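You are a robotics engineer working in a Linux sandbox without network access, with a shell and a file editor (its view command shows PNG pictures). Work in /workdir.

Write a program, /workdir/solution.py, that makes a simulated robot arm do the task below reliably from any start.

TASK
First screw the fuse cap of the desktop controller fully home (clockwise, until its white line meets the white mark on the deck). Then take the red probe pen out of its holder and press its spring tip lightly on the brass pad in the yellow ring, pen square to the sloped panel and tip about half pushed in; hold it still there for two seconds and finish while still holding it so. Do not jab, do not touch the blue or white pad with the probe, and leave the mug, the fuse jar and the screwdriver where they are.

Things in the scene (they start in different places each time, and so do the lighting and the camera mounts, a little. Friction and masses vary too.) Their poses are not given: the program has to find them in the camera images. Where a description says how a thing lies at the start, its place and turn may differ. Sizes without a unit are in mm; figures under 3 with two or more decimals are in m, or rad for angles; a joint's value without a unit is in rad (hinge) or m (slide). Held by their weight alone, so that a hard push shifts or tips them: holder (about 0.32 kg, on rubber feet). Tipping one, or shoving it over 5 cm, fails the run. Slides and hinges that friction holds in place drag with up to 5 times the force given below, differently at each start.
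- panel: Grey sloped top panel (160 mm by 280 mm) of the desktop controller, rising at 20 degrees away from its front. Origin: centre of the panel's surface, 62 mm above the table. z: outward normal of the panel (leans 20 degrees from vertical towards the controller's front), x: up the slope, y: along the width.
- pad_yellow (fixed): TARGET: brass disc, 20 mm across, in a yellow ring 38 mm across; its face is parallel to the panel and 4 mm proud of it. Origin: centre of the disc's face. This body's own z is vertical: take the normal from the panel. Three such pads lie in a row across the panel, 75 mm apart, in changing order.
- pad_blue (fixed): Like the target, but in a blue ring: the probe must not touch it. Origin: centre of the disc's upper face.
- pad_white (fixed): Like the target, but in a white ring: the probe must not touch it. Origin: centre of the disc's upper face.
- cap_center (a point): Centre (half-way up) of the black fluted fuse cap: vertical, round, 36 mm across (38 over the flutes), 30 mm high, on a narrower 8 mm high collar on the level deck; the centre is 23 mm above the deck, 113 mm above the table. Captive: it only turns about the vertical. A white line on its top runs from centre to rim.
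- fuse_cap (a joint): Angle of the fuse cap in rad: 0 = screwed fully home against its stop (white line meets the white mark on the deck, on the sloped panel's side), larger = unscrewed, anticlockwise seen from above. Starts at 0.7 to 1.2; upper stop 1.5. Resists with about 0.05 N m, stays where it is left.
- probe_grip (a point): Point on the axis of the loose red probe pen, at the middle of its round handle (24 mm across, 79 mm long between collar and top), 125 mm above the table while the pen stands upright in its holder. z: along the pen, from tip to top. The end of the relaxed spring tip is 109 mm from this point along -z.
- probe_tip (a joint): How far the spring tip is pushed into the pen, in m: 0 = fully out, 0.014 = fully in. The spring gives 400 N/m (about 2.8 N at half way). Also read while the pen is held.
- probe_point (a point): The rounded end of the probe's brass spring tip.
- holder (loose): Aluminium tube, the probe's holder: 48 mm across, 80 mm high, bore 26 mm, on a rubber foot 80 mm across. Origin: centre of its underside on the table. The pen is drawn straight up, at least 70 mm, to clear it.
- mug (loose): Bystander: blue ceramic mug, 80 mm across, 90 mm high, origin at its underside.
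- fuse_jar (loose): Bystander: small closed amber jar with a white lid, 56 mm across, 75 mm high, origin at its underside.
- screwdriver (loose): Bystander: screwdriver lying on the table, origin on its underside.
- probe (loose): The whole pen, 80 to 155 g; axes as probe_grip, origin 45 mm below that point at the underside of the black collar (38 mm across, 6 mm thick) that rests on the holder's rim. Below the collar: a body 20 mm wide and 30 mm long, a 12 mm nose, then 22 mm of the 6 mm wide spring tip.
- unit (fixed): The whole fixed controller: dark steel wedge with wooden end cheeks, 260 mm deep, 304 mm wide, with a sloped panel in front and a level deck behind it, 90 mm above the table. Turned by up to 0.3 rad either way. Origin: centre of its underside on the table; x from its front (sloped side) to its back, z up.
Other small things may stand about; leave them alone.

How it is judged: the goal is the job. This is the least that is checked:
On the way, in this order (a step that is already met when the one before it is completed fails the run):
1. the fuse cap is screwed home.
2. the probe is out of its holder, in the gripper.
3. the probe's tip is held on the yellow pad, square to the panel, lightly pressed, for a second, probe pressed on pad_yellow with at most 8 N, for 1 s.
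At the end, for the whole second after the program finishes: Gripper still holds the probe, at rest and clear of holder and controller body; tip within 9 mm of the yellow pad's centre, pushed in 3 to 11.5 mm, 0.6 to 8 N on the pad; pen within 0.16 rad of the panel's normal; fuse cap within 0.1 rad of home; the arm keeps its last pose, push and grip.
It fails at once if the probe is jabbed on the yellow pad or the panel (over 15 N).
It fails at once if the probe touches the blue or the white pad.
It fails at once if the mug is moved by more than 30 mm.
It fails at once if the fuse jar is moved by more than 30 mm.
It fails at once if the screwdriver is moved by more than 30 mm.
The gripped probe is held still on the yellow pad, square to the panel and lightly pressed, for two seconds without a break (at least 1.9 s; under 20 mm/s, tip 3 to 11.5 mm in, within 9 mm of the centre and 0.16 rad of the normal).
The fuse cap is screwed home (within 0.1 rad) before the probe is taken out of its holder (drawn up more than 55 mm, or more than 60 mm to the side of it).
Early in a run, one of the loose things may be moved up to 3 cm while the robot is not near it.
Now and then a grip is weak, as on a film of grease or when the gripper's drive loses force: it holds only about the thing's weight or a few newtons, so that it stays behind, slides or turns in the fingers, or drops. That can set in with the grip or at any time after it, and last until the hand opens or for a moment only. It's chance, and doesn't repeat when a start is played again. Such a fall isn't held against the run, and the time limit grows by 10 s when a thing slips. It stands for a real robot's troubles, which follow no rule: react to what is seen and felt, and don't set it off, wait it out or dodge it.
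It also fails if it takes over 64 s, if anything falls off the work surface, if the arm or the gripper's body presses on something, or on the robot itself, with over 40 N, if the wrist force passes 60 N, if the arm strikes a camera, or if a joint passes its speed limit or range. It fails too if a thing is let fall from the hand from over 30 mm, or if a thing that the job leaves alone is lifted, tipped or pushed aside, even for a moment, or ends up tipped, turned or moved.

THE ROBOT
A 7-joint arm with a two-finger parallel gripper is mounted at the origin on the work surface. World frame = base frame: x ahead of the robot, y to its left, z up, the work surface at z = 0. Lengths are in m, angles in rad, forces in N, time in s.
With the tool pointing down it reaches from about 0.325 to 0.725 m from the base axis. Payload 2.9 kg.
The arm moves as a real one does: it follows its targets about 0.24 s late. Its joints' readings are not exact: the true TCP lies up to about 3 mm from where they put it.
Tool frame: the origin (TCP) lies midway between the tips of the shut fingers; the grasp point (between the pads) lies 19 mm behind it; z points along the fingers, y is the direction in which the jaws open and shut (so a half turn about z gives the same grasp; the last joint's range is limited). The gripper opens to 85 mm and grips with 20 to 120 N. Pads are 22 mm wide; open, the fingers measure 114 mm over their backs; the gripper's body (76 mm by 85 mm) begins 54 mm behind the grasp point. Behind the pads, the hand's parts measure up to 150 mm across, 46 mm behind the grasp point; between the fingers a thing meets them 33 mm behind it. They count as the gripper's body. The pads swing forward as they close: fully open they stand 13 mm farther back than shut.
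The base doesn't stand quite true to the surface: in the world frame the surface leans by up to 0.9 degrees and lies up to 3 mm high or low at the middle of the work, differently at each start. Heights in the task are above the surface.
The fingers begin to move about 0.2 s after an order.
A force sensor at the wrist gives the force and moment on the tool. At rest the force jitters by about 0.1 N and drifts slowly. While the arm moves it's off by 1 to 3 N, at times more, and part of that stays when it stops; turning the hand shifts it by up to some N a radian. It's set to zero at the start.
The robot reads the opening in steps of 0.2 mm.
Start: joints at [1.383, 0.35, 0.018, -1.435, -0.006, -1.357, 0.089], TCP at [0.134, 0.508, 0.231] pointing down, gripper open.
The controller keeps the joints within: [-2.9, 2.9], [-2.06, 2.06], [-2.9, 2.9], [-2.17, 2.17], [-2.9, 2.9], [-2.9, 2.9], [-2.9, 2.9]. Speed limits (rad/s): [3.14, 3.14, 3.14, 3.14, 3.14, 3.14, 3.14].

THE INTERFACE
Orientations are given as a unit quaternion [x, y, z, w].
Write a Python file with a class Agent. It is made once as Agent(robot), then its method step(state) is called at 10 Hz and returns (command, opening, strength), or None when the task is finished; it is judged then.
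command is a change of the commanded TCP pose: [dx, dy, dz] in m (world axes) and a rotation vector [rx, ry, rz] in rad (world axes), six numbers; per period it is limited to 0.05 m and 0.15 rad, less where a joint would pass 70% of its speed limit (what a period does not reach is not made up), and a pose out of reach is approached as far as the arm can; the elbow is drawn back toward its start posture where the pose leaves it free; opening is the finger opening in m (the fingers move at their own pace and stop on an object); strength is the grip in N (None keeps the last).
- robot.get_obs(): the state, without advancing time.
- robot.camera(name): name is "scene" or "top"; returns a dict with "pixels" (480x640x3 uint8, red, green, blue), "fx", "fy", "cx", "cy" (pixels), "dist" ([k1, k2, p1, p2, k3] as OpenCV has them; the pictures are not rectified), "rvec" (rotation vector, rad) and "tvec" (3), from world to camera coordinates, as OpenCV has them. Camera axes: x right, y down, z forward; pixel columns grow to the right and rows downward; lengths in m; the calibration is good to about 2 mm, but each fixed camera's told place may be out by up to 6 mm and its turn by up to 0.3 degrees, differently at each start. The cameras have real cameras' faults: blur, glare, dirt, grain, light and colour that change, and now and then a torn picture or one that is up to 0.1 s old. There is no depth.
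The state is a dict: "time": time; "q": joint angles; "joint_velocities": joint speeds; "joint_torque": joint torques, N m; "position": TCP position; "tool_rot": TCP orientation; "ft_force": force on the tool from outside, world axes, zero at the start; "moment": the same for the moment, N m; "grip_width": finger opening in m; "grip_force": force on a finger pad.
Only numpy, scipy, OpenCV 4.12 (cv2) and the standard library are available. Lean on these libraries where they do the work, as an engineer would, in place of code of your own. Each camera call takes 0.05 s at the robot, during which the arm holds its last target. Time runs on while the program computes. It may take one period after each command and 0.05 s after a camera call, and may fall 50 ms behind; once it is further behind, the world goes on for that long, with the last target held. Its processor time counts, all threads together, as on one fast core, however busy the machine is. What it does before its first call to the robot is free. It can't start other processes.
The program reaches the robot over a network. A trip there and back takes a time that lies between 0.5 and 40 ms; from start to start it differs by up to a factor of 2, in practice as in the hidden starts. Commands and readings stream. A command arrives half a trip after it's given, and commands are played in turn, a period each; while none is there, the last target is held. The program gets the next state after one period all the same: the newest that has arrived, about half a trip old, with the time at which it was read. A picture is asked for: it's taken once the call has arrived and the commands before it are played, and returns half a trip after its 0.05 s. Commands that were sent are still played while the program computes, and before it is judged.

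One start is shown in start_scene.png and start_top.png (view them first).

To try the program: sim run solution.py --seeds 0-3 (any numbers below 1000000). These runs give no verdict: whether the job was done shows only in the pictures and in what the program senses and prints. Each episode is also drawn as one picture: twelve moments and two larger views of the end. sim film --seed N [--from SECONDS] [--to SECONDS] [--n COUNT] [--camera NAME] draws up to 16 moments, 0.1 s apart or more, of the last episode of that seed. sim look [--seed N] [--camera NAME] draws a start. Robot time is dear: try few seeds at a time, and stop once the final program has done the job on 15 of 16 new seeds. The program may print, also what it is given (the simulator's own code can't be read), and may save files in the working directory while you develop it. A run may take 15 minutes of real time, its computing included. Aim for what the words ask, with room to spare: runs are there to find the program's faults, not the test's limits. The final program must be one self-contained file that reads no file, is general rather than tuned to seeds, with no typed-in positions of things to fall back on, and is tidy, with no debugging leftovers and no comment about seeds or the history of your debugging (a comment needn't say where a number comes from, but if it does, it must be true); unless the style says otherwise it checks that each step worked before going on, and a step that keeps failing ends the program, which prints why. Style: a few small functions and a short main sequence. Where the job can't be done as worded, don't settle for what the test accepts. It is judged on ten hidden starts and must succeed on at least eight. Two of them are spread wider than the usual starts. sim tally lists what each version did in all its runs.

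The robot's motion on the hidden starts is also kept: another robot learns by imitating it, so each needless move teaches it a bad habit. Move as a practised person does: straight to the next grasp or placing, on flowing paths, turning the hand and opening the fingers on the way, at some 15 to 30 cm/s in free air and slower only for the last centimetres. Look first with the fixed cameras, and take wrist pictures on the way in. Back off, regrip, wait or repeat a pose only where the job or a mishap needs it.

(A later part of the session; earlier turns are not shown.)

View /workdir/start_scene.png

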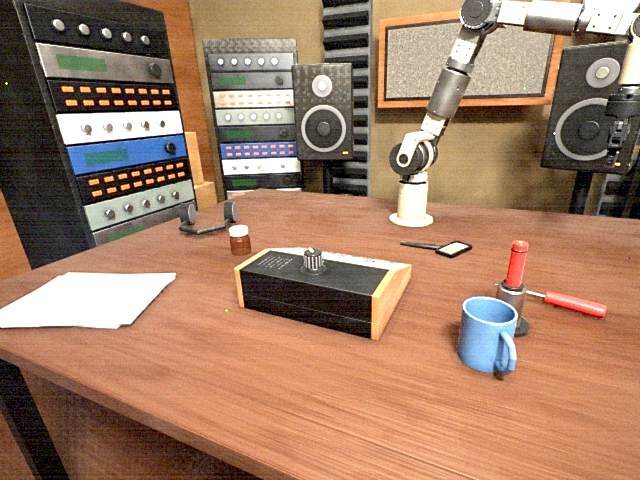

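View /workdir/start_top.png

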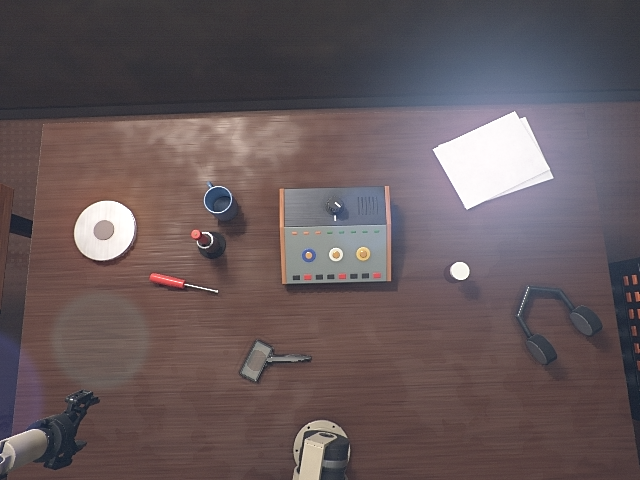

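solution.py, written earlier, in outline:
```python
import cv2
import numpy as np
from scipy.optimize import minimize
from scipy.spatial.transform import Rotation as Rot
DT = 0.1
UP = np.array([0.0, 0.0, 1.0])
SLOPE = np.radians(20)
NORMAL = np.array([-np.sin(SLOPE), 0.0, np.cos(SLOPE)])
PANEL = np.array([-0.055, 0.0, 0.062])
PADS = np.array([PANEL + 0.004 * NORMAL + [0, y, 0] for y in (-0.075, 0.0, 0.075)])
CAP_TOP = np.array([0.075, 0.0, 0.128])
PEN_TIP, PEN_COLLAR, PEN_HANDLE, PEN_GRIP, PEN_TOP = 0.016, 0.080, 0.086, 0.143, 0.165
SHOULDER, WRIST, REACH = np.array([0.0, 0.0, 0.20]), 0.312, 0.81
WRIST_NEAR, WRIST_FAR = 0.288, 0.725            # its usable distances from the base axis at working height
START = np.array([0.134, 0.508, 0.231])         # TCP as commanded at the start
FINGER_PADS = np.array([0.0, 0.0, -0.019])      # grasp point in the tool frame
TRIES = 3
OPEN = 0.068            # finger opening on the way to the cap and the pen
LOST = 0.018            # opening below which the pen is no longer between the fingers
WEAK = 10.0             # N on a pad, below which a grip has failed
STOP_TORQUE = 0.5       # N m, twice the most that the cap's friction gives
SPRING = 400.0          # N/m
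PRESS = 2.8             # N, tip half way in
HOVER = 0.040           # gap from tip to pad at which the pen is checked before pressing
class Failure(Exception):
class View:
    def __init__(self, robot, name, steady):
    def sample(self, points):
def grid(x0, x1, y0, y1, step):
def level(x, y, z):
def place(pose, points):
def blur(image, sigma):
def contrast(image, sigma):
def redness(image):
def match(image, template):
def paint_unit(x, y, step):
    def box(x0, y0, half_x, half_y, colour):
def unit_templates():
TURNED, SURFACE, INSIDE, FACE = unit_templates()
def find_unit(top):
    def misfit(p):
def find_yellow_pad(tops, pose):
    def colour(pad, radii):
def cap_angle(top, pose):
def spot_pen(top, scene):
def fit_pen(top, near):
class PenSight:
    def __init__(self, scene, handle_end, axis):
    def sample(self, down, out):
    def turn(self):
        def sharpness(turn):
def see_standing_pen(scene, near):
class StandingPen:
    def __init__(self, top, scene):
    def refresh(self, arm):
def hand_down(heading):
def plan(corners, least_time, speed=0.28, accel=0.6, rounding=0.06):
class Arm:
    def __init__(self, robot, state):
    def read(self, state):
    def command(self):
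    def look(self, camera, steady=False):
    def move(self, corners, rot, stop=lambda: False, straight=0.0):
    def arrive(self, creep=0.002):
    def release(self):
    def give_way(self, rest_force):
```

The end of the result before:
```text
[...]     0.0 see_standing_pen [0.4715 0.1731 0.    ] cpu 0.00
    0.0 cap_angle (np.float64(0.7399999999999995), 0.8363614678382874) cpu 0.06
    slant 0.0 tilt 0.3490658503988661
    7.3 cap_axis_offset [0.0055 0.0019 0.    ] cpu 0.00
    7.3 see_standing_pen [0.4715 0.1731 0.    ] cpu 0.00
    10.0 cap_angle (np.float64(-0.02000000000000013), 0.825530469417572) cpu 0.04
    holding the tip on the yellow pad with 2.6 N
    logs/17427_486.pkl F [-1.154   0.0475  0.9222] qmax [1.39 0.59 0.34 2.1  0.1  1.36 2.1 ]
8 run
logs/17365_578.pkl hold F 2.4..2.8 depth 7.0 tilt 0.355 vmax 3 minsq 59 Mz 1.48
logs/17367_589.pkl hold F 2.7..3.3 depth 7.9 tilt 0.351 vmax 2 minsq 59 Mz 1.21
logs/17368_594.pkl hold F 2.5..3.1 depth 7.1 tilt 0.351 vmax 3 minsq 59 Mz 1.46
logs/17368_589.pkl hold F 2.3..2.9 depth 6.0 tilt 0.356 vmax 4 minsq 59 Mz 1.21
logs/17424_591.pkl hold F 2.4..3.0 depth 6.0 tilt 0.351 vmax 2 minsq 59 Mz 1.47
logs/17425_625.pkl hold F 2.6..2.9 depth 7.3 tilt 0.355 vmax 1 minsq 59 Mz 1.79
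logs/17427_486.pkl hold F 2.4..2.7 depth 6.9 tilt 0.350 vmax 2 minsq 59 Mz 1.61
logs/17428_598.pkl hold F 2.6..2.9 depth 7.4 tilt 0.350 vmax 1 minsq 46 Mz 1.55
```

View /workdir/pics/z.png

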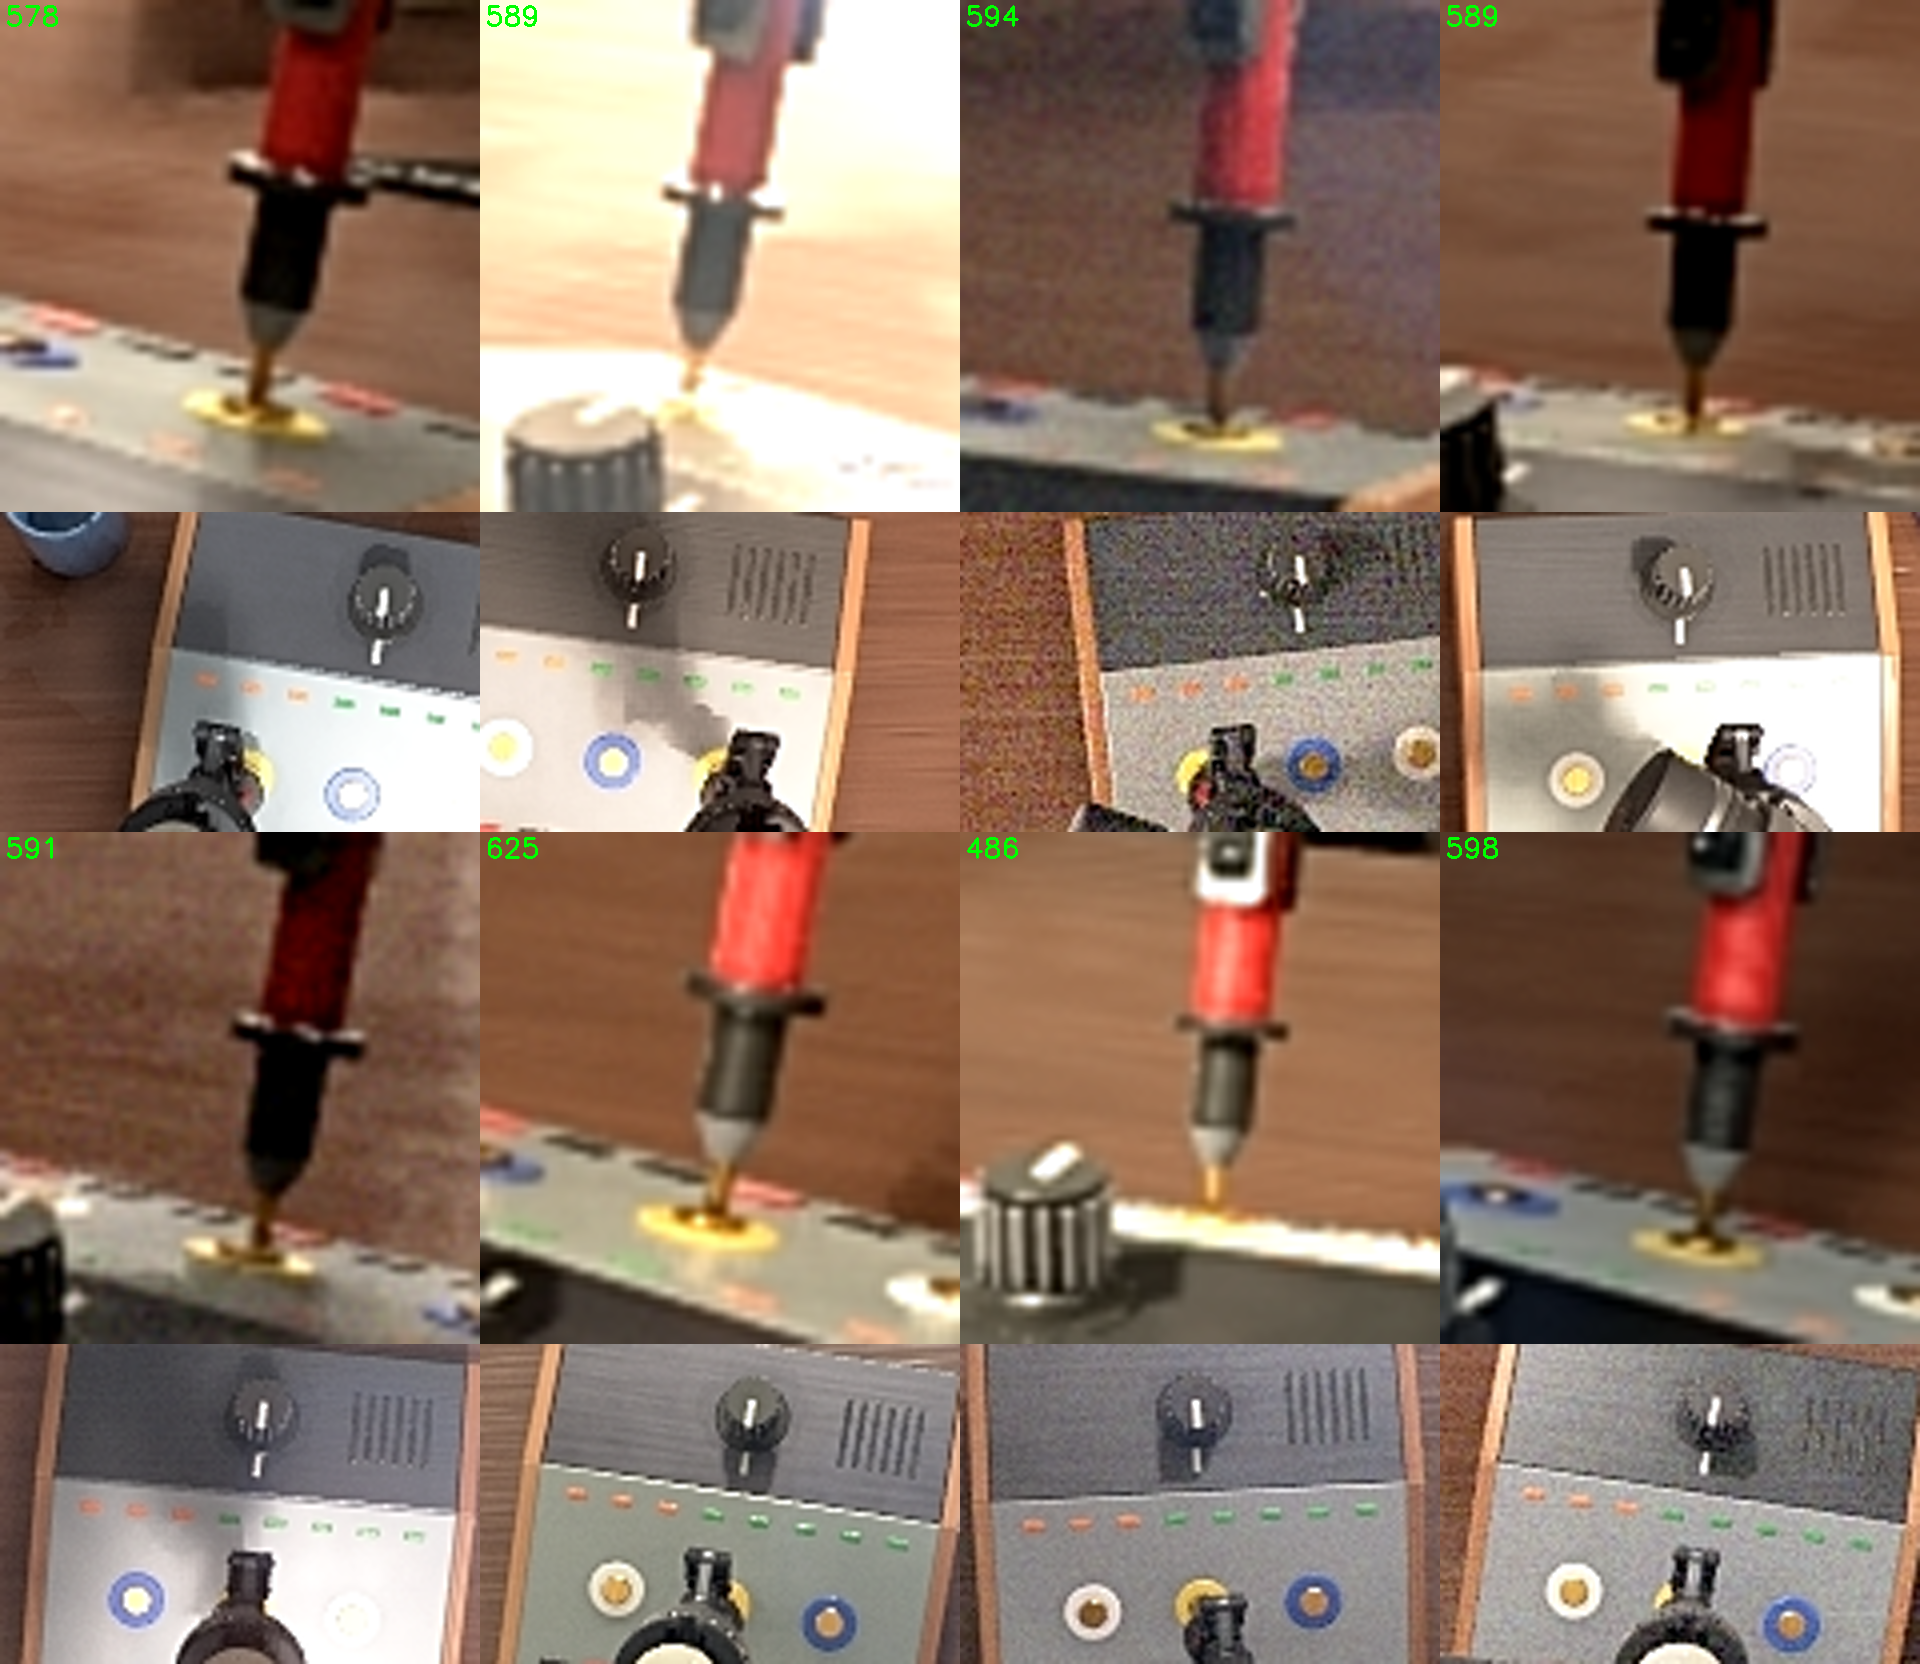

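```bash
cd /workdir; sim run dev.py --seeds 208-215 | grep -v -e drawn -e 'sight True' -e yellow_pad -e printed -e find_unit| cut -c1-130; python3 chk.py 8
```

View /workdir/pics/z.png

```text
seed 208: ran (20.57 s, 0.07 s of it while the program computed)
  peaks (forces smoothed over 0.04 s; joint_speed as a share of its limit): {'wrist_N': 20.7, 'joint_speed': 0.31}
    0.0 fit_pen (array([0.533, 0.295, 0.   ]), 0.8288065791130066) cpu 0.02
    0.0 see_standing_pen [0.5204 0.2996 0.    ] cpu 0.01
    0.0 cap_angle (np.float64(0.7399999999999995), 0.8433836698532104) cpu 0.04
    slant 0.0 tilt 0.3490658503988651
    7.0 cap_axis_offset [0.0014 0.0031 0.    ] cpu 0.00
    7.0 see_standing_pen [0.5204 0.2996 0.    ] cpu 0.00
    9.6 cap_angle (np.float64(-0.02000000000000013), 0.8262752294540405) cpu 0.05
    holding the tip on the yellow pad with 2.7 N
    logs/17504_510.pkl F [-0.5418  0.0116  1.9715] qmax [1.39 0.62 0.31 2.09 0.08 1.46 1.86]
seed 209: ran (20.81 s, 0.12 s of it while the program computed)
  peaks (forces smoothed over 0.04 s; joint_speed as a share of its limit): {'wrist_N': 13.85, 'joint_speed': 0.3}
    0.0 fit_pen (array([0.536, 0.118, 0.   ]), 0.7600787878036499) cpu 0.02
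    0.0 see_standing_pen [0.517  0.1214 0.    ] cpu 0.00
    0.0 cap_angle (np.float64(0.7399999999999995), 0.8280129432678223) cpu 0.04
    slant 0.0 tilt 0.3490658503988658
    7.5 cap_axis_offset [0.     0.0075 0.    ] cpu 0.00
    7.5 see_standing_pen [0.517  0.1214 0.    ] cpu 0.00
    10.4 cap_angle (np.float64(-0.02000000000000013), 0.8309375643730164) cpu 0.04
    holding the tip on the yellow pad with 3.0 N
    logs/17507_536.pkl F [-0.9593  0.4949  1.5877] qmax [1.39 0.73 0.35 2.01 0.12 1.39 1.94]
seed 210: ran (21.36 s, 0.08 s of it while the program computed)
  peaks (forces smoothed over 0.04 s; joint_speed as a share of its limit): {'wrist_N': 18.65, 'joint_speed': 0.34}
    0.0 fit_pen (array([0.613, 0.262, 0.   ]), 0.8325474858283997) cpu 0.02
    0.0 see_standing_pen [0.6209 0.2723 0.    ] cpu 0.00
    0.0 cap_angle (np.float64(0.8599999999999994), 0.8330219388008118) cpu 0.04
    slant 0.0 tilt 0.34906585039886545
    7.4 cap_axis_offset [0.0011 0.0111 0.    ] cpu 0.00
    7.4 see_standing_pen [0.6209 0.2723 0.    ] cpu 0.00
    10.6 cap_angle (np.float64(0.05999999999999983), 0.7951008677482605) cpu 0.04
    holding the tip on the yellow pad with 2.5 N
    logs/17506_482.pkl F [-1.1708 -0.0618  2.4277] qmax [1.38 0.74 0.37 1.97 0.32 1.55 2.37]
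seed 211: ran (22.9 s, 0.12 s of it while the program computed)
  peaks (forces smoothed over 0.04 s; joint_speed as a share of its limit): {'wrist_N': 15.23, 'joint_speed': 0.34}
    0.0 fit_pen (array([0.546, 0.282, 0.   ]), 0.7396069765090942) cpu 0.03
    0.0 see_standing_pen [0.5482 0.2848 0.    ] cpu 0.00
    0.0 cap_angle (np.float64(1.219999999999999), 0.9168564677238464) cpu 0.04
    slant 0.0 tilt 0.3490658503988651
    7.9 cap_axis_offset [0.008  0.0034 0.    ] cpu 0.00
    7.9 see_standing_pen [0.5482 0.2848 0.    ] cpu 0.00
    11.5 cap_angle (np.float64(-0.06000000000000011), 0.9236918687820435) cpu 0.05
    holding the tip on the yellow pad with 2.4 N
    logs/17515_519.pkl F [-1.366   0.0778  1.4179] qmax [1.38 0.74 0.37 1.86 0.33 1.48 2.41]
seed 212: ran (21.28 s, 0.09 s of it while the program computed)
  peaks (forces smoothed over 0.04 s; joint_speed as a share of its limit): {'wrist_N': 17.18, 'joint_speed': 0.34}
    0.0 fit_pen (array([0.57 , 0.323, 0.   ]), 0.697821319103241) cpu 0.02
    0.0 see_standing_pen [0.5579 0.3291 0.    ] cpu 0.01
    0.0 cap_angle (np.float64(1.0599999999999994), 0.8579338192939758) cpu 0.04
    slant 0.0 tilt 0.3490658503988658
    7.5 cap_axis_offset [-0.0025  0.0043  0.    ] cpu 0.00
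    7.5 see_standing_pen [0.5579 0.3291 0.    ] cpu 0.00
    10.8 cap_angle (np.float64(0.05999999999999983), 0.8476927876472473) cpu 0.04
    holding the tip on the yellow pad with 2.6 N
    logs/17556_531.pkl F [-0.1527  0.4105  2.2511] qmax [1.38 0.7  0.29 2.06 0.16 1.52 2.23]
seed 213: ran (2.64 s, 0.21 s of it while the program computed)
  peaks (forces smoothed over 0.04 s; joint_speed as a share of its limit): {'wrist_N': 0.25, 'joint_speed': 0.0}
    0.0 fit_pen (array([0.612, 0.166, 0.   ]), 0.7401636242866516) cpu 0.02
    0.0 see_standing_pen [0.6255 0.1609 0.    ] cpu 0.00
    0.0 fit_pen (array([0.612, 0.166, 0.   ]), 0.7499914765357971) cpu 0.02
    0.0 see_standing_pen [0.6255 0.1609 0.    ] cpu 0.00
    0.0 fit_pen (array([0.612, 0.166, 0.   ]), 0.7446693181991577) cpu 0.02
    0.0 see_standing_pen [0.6255 0.1609 0.    ] cpu 0.00
    stopped: the controller or the pen was not found
    logs/17533_721.pkl F [0. 0. 0.] qmax [1.38 0.35 0.02 1.43 0.01 1.36 0.09]
seed 214: ran (21.47 s, 0.07 s of it while the program computed)
  peaks (forces smoothed over 0.04 s; joint_speed as a share of its limit): {'wrist_N': 18.67, 'joint_speed': 0.38}
    0.0 fit_pen (array([0.52 , 0.247, 0.   ]), 0.828731894493103) cpu 0.02
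    0.0 see_standing_pen [0.5176 0.2441 0.    ] cpu 0.00
    0.0 cap_angle (np.float64(0.7399999999999995), 0.7875532507896423) cpu 0.04
    slant 0.0 tilt 0.34906585039886545
    7.6 cap_axis_offset [0.0033 0.0036 0.    ] cpu 0.00
    7.6 see_standing_pen [0.5176 0.2441 0.    ] cpu 0.00
    10.7 cap_angle (np.float64(-0.06000000000000011), 0.7778277397155762) cpu 0.04
    holding the tip on the yellow pad with 2.5 N
    logs/17560_553.pkl F [-1.3979 -0.6535  0.5198] qmax [1.38 0.72 0.26 1.88 0.3  1.43 2.35]
seed 215: ran (22.18 s, 0.1 s of it while the program computed)
  peaks (forces smoothed over 0.04 s; joint_speed as a share of its limit): {'wrist_N': 21.99, 'joint_speed': 0.39}
    0.0 fit_pen (array([0.587, 0.347, 0.   ]), 0.5804077386856079) cpu 0.02
    0.0 see_standing_pen [0.6001 0.3515 0.    ] cpu 0.00
    0.0 cap_angle (np.float64(0.6999999999999995), 0.8882613182067871) cpu 0.04
    slant 0.0 tilt 0.34906585039886545
    7.4 cap_axis_offset [0.0023 0.     0.    ] cpu 0.00
    7.4 see_standing_pen [0.6001 0.3515 0.    ] cpu 0.00
    11.1 cap_angle (np.float64(-0.02000000000000013), 0.9037546515464783) cpu 0.05
    holding the tip on the yellow pad with 2.5 N
    logs/17568_547.pkl F [-1.076  -0.3703  0.6722] qmax [1.39 0.77 0.32 1.76 0.38 1.59 2.62]
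8 run
logs/17504_510.pkl hold F 2.5..2.8 depth 6.9 tilt 0.351 vmax 1 minsq 59 Mz 1.75
logs/17506_482.pkl hold F 2.6..3.2 depth 6.8 tilt 0.355 vmax 3 minsq 59 Mz 1.44
logs/17507_536.pkl hold F 2.7..3.3 depth 7.9 tilt 0.355 vmax 3 minsq 59 Mz 1.61
logs/17515_519.pkl hold F 2.3..3.1 depth 6.6 tilt 0.356 vmax 4 minsq 59 Mz 1.08
Traceback (most recent call last):
  File "/workdir/chk.py", line 6, in <module>
    pad=[r for n,t,r,a in calls if n=='find_yellow_pad'][-1]
        ~~~~~~~~~~~~~~~~~~~~~~~~~~~~~~~~~~~~~~~~~~~~~~~~^^^^
IndexError: list index out of range
```

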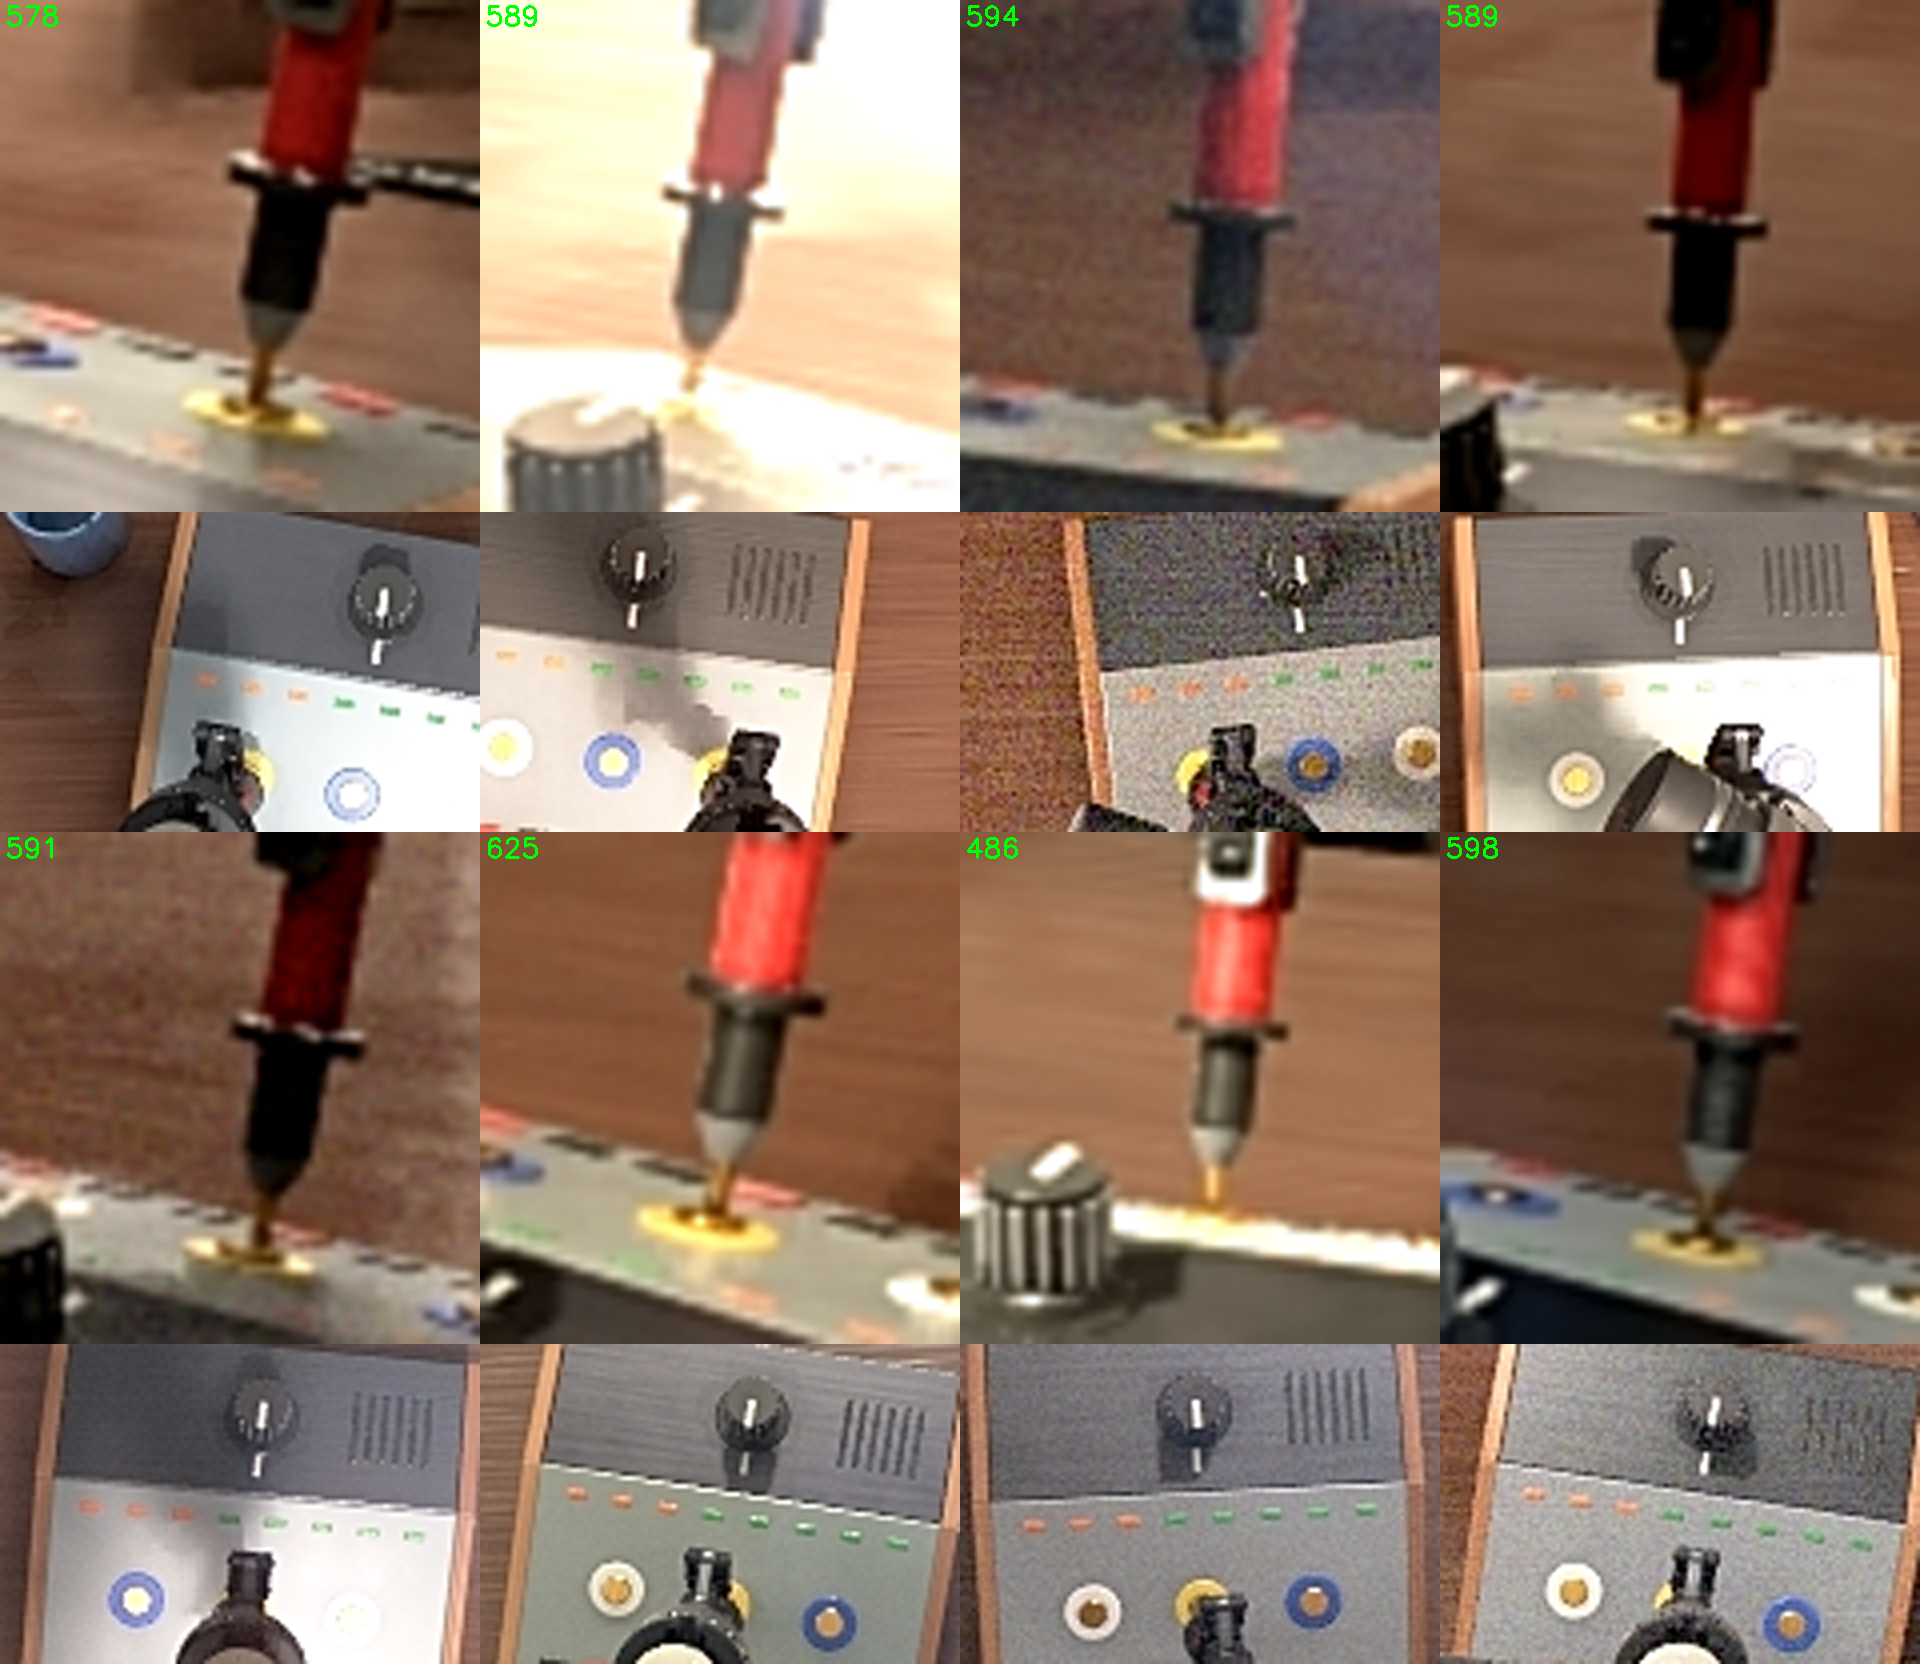

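```bash
cd /workdir; mkdir -p bad; mv logs/17533_721.pkl bad/; python3 chk.py 7; cp pics/z.png pics/z2.png; python3 - <<'E'
import pickle,cv2,numpy as np
L,(shots,calls)=pickle.load(open('bad/17533_721.pkl','rb'))
print([r for n,t,r,a in calls if n=='find_unit'])
T=[c['pixels'][...,::-1] for n,t,c,_ in shots if n=='top'];S=[c['pixels'][...,::-1] for n,t,c,_ in shots if n=='scene']
cv2.imwrite('pics/z.png',np.hstack([T[0],cv2.resize(T[1][120:360,200:520],None,fx=2,fy=2),S[0]]))
E
```

View /workdir/pics/z.png

View /workdir/pics/z2.png

```text
logs/17504_510.pkl hold F 2.5..2.8 depth 6.9 tilt 0.351 vmax 1 minsq 59 Mz 1.75
logs/17506_482.pkl hold F 2.6..3.2 depth 6.8 tilt 0.355 vmax 3 minsq 59 Mz 1.44
logs/17507_536.pkl hold F 2.7..3.3 depth 7.9 tilt 0.355 vmax 3 minsq 59 Mz 1.61
logs/17515_519.pkl hold F 2.3..3.1 depth 6.6 tilt 0.356 vmax 4 minsq 59 Mz 1.08
logs/17556_531.pkl hold F 2.4..2.6 depth 6.4 tilt 0.355 vmax 1 minsq 59 Mz 1.23
logs/17560_553.pkl hold F 2.4..2.9 depth 6.0 tilt 0.350 vmax 3 minsq 59 Mz 1.27
logs/17568_547.pkl hold F 2.4..3.0 depth 6.7 tilt 0.355 vmax 5 minsq 59 Mz 1.17
[(array([ 0.72124561, -0.06634246, -0.05728232]), np.float64(0.2790461480617523)), (array([ 0.72125886, -0.06661229, -0.05694479]), np.float64(0.2783239483833313)), (array([ 0.7212089 , -0.066872  , -0.05789426]), np.float64(0.2800831198692322))]
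```

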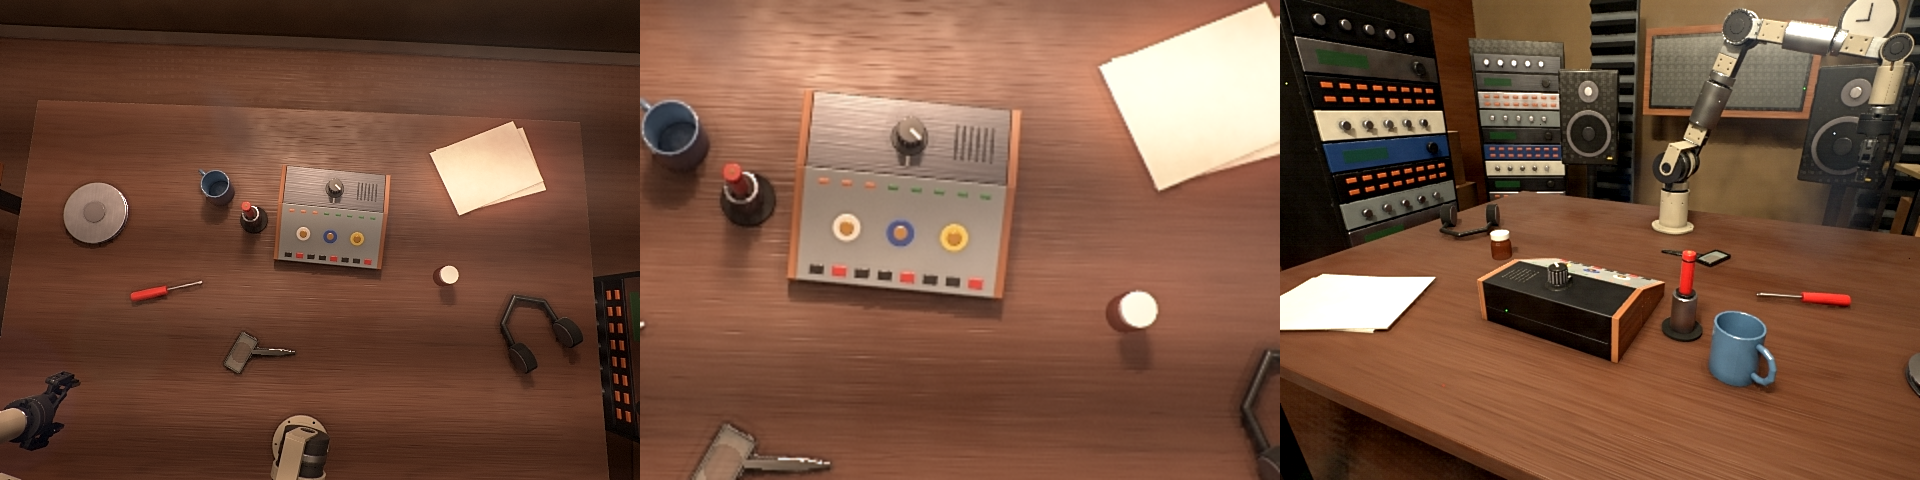

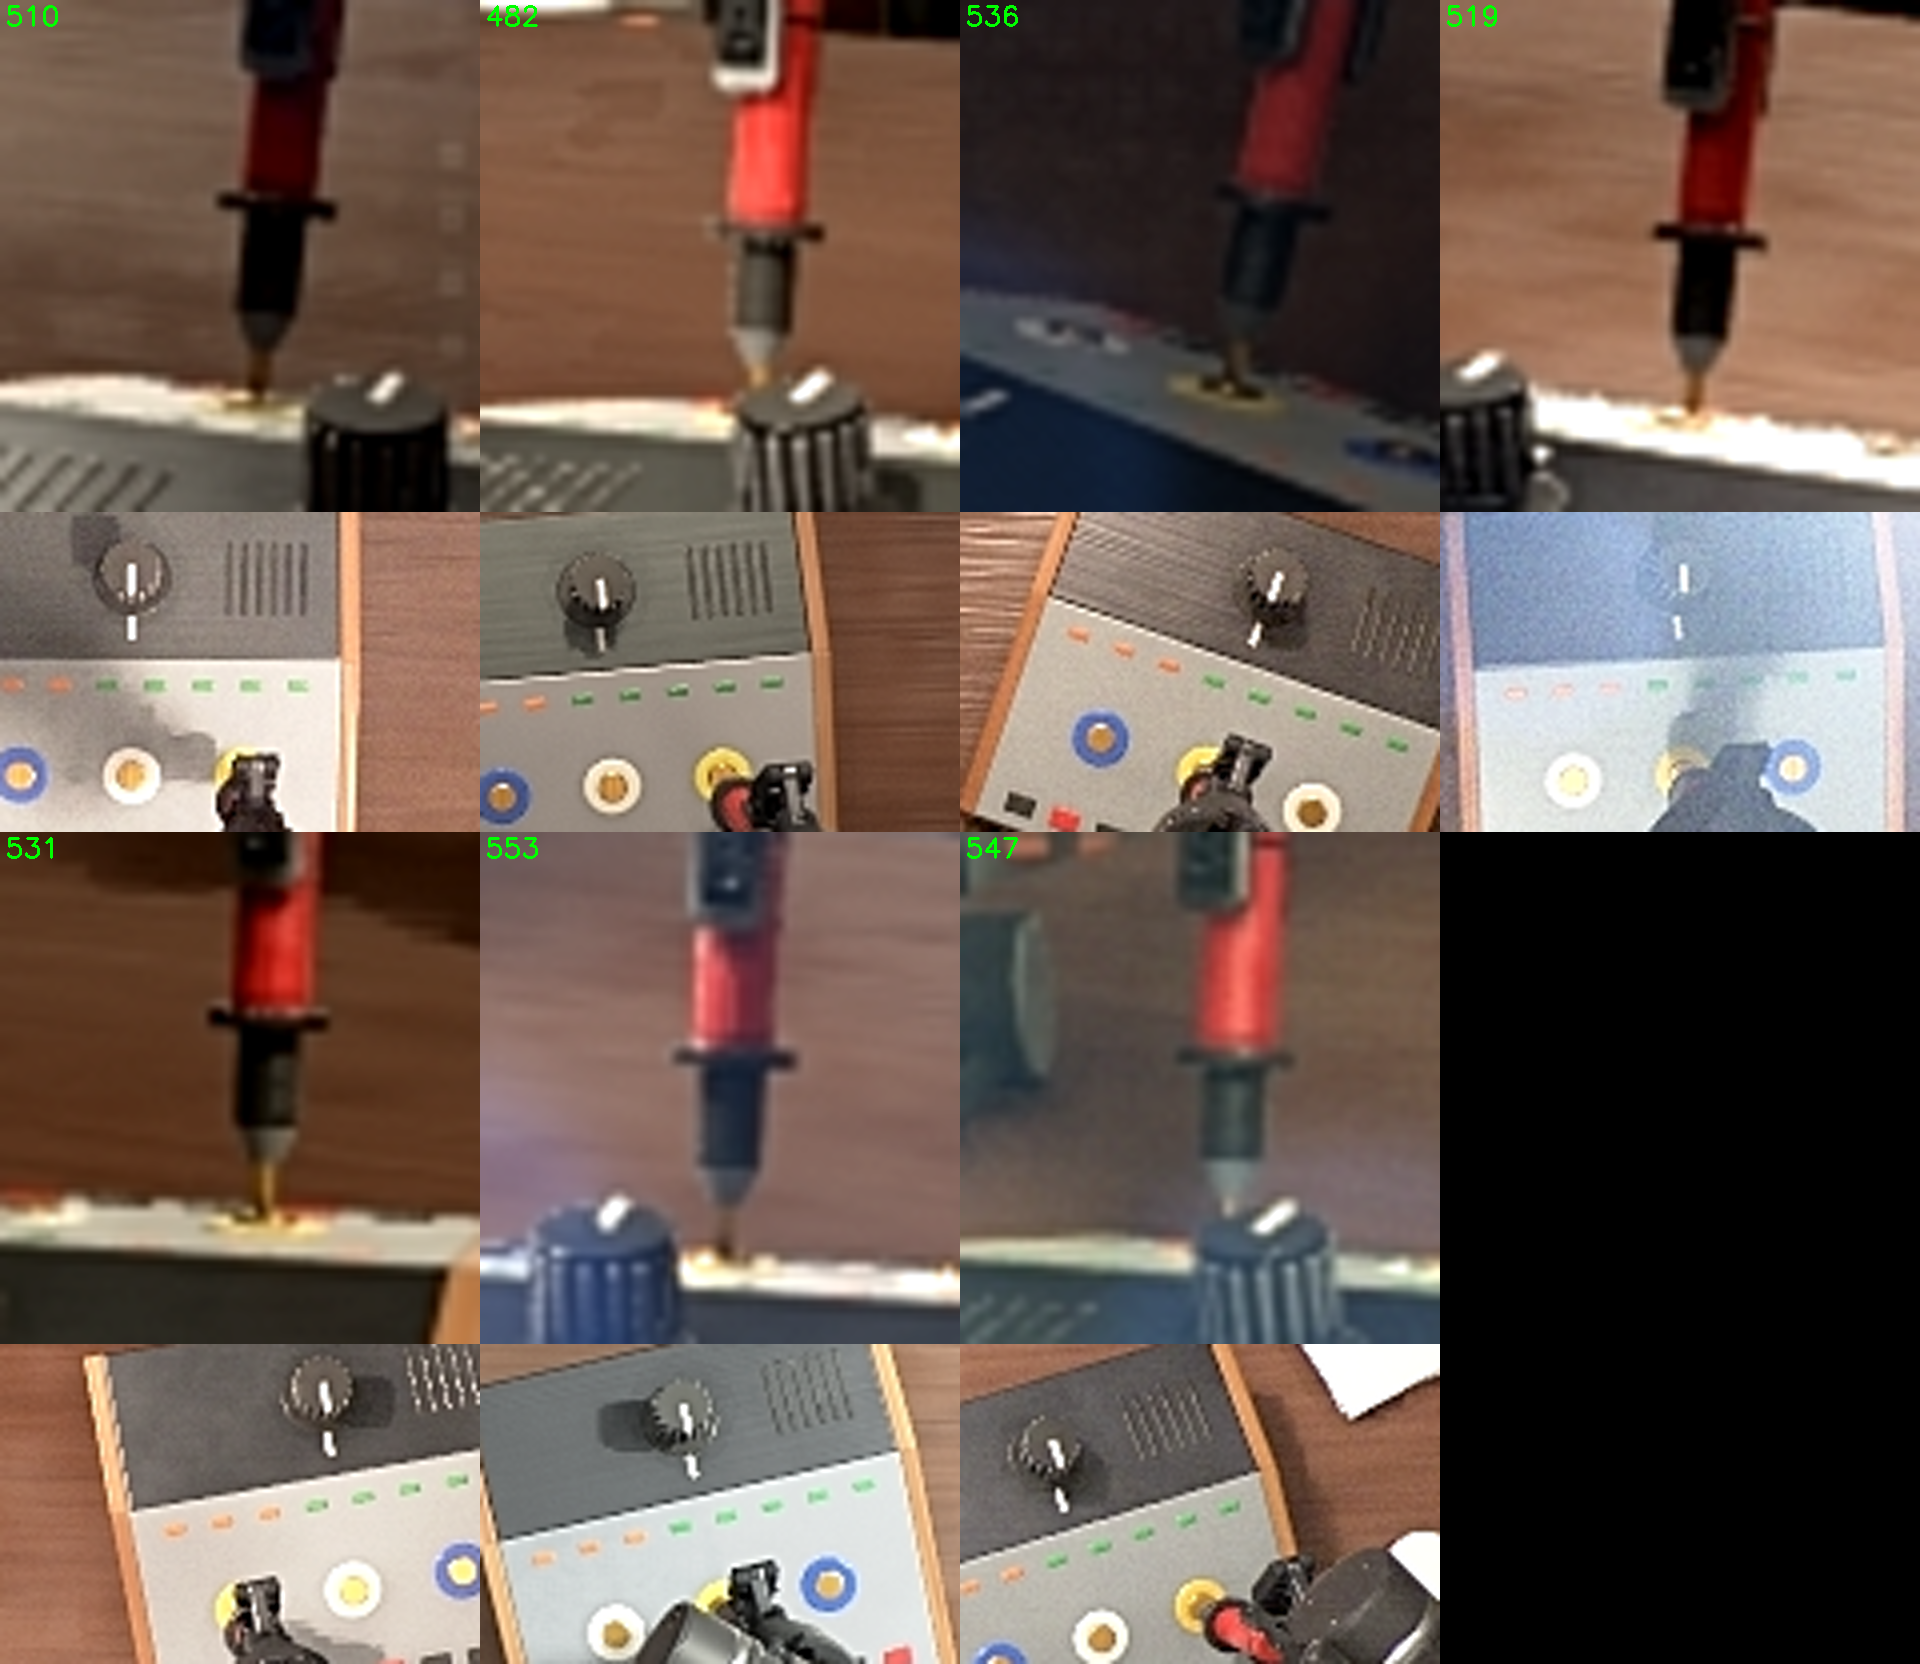

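```bash
cd /workdir; cat > t5.py <<'E'
import solution as S,pickle,glob,cv2,numpy as np
from solution import *
np.set_printoptions(precision=2,suppress=True,linewidth=220)
class Rb:
    def __init__(s,l):s.l=list(l)
    def camera(s,n):return s.l.pop(0)
V=[View(Rb(pickle.load(open(f,'rb'))['top']),'',True) for f in sorted(glob.glob('data/*'))]
V+=[View(Rb([c for n,t,c,_ in pickle.load(open(f,'rb'))[1][0] if n=='top']),'',True) for f in sorted(glob.glob('logs/*'))+glob.glob('bad/*')]
ref=[find_unit(v)[0] for v in V];c0=S.contrast;p0=S.paint_unit
for g,deck in((1,65),(3,65),(5,65),(3,110),(5,110),(8,110)):
    M=np.float32([[1/3,1/3,1/3],[g/2,-g/2,0],[g/4,g/4,-g/2]])
    S.contrast=c0 if g==1 else lambda im,s:c0(cv2.transform(im,M),s)
    def pu(x,y,st):
        im=p0(x,y,st);im[(im==65).all(-1)]=deck;return im
    S.paint_unit=pu
    S.TURNED,S.SURFACE,S.INSIDE,S.FACE=S.unit_templates();mar=[];sc=[];d=[]
    for v,r in zip(V,ref):
        x,y=grid(.15,.93,-.55,.55,.006);t=S.contrast(v.sample(level(x,y,.07)),1)
        R=np.max([cv2.matchTemplate(t,T,cv2.TM_CCOEFF_NORMED) for T in S.TURNED.values()],0);i,j=np.unravel_index(R.argmax(),R.shape);b=R.max();R[max(i-4,0):i+5,max(j-4,0):j+5]=0;mar.append(b/R.max())
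        p,s=S.find_unit(v);sc.append(s);d.append((p-r)*1e3)
    print(g,deck,'margin',np.sort(mar)[:4],'score',np.sort(sc)[:3],'d',np.mean(d[:-1],0),np.abs(d[:-1]).max(0),'bad',p,round(mar[-1],2),round(sc[-1],2))
E
python3 t5.py
```

```text
1 65 margin [1.24 1.29 1.52 1.76] score [0.28 0.55 0.56] d [0. 0. 0.] [0. 0. 0.] bad [ 0.72 -0.07 -0.06] 1.29 0.28
3 65 margin [1.1  1.4  1.81 1.82] score [0.58 0.63 0.63] d [ 0.23 -0.01  0.15] [0.88 0.61 6.54] bad [ 0.61 -0.06 -0.06] 1.1 0.63
5 65 margin [1.2  1.29 1.73 1.73] score [0.55 0.59 0.67] d [ 0.31 -0.    0.24] [1.14 0.71 8.07] bad [ 0.61 -0.06 -0.06] 1.29 0.67
3 110 margin [1.44 1.51 1.84 1.94] score [0.58 0.59 0.67] d [ 0.58 -0.02  0.33] [1.28 0.72 7.76] bad [ 0.61 -0.06 -0.06] 1.51 0.68
5 110 margin [1.2  1.59 1.73 1.76] score [0.55 0.56 0.67] d [ 0.57 -0.01  0.36] [1.37 0.78 9.44] bad [ 0.61 -0.06 -0.06] 1.59 0.71
8 110 margin [1.06 1.5  1.6  1.67] score [0.52 0.55 0.67] d [ 0.57 -0.02  0.43] [ 1.56  0.86 10.2 ] bad [ 0.62 -0.06 -0.06] 1.6 0.73
```

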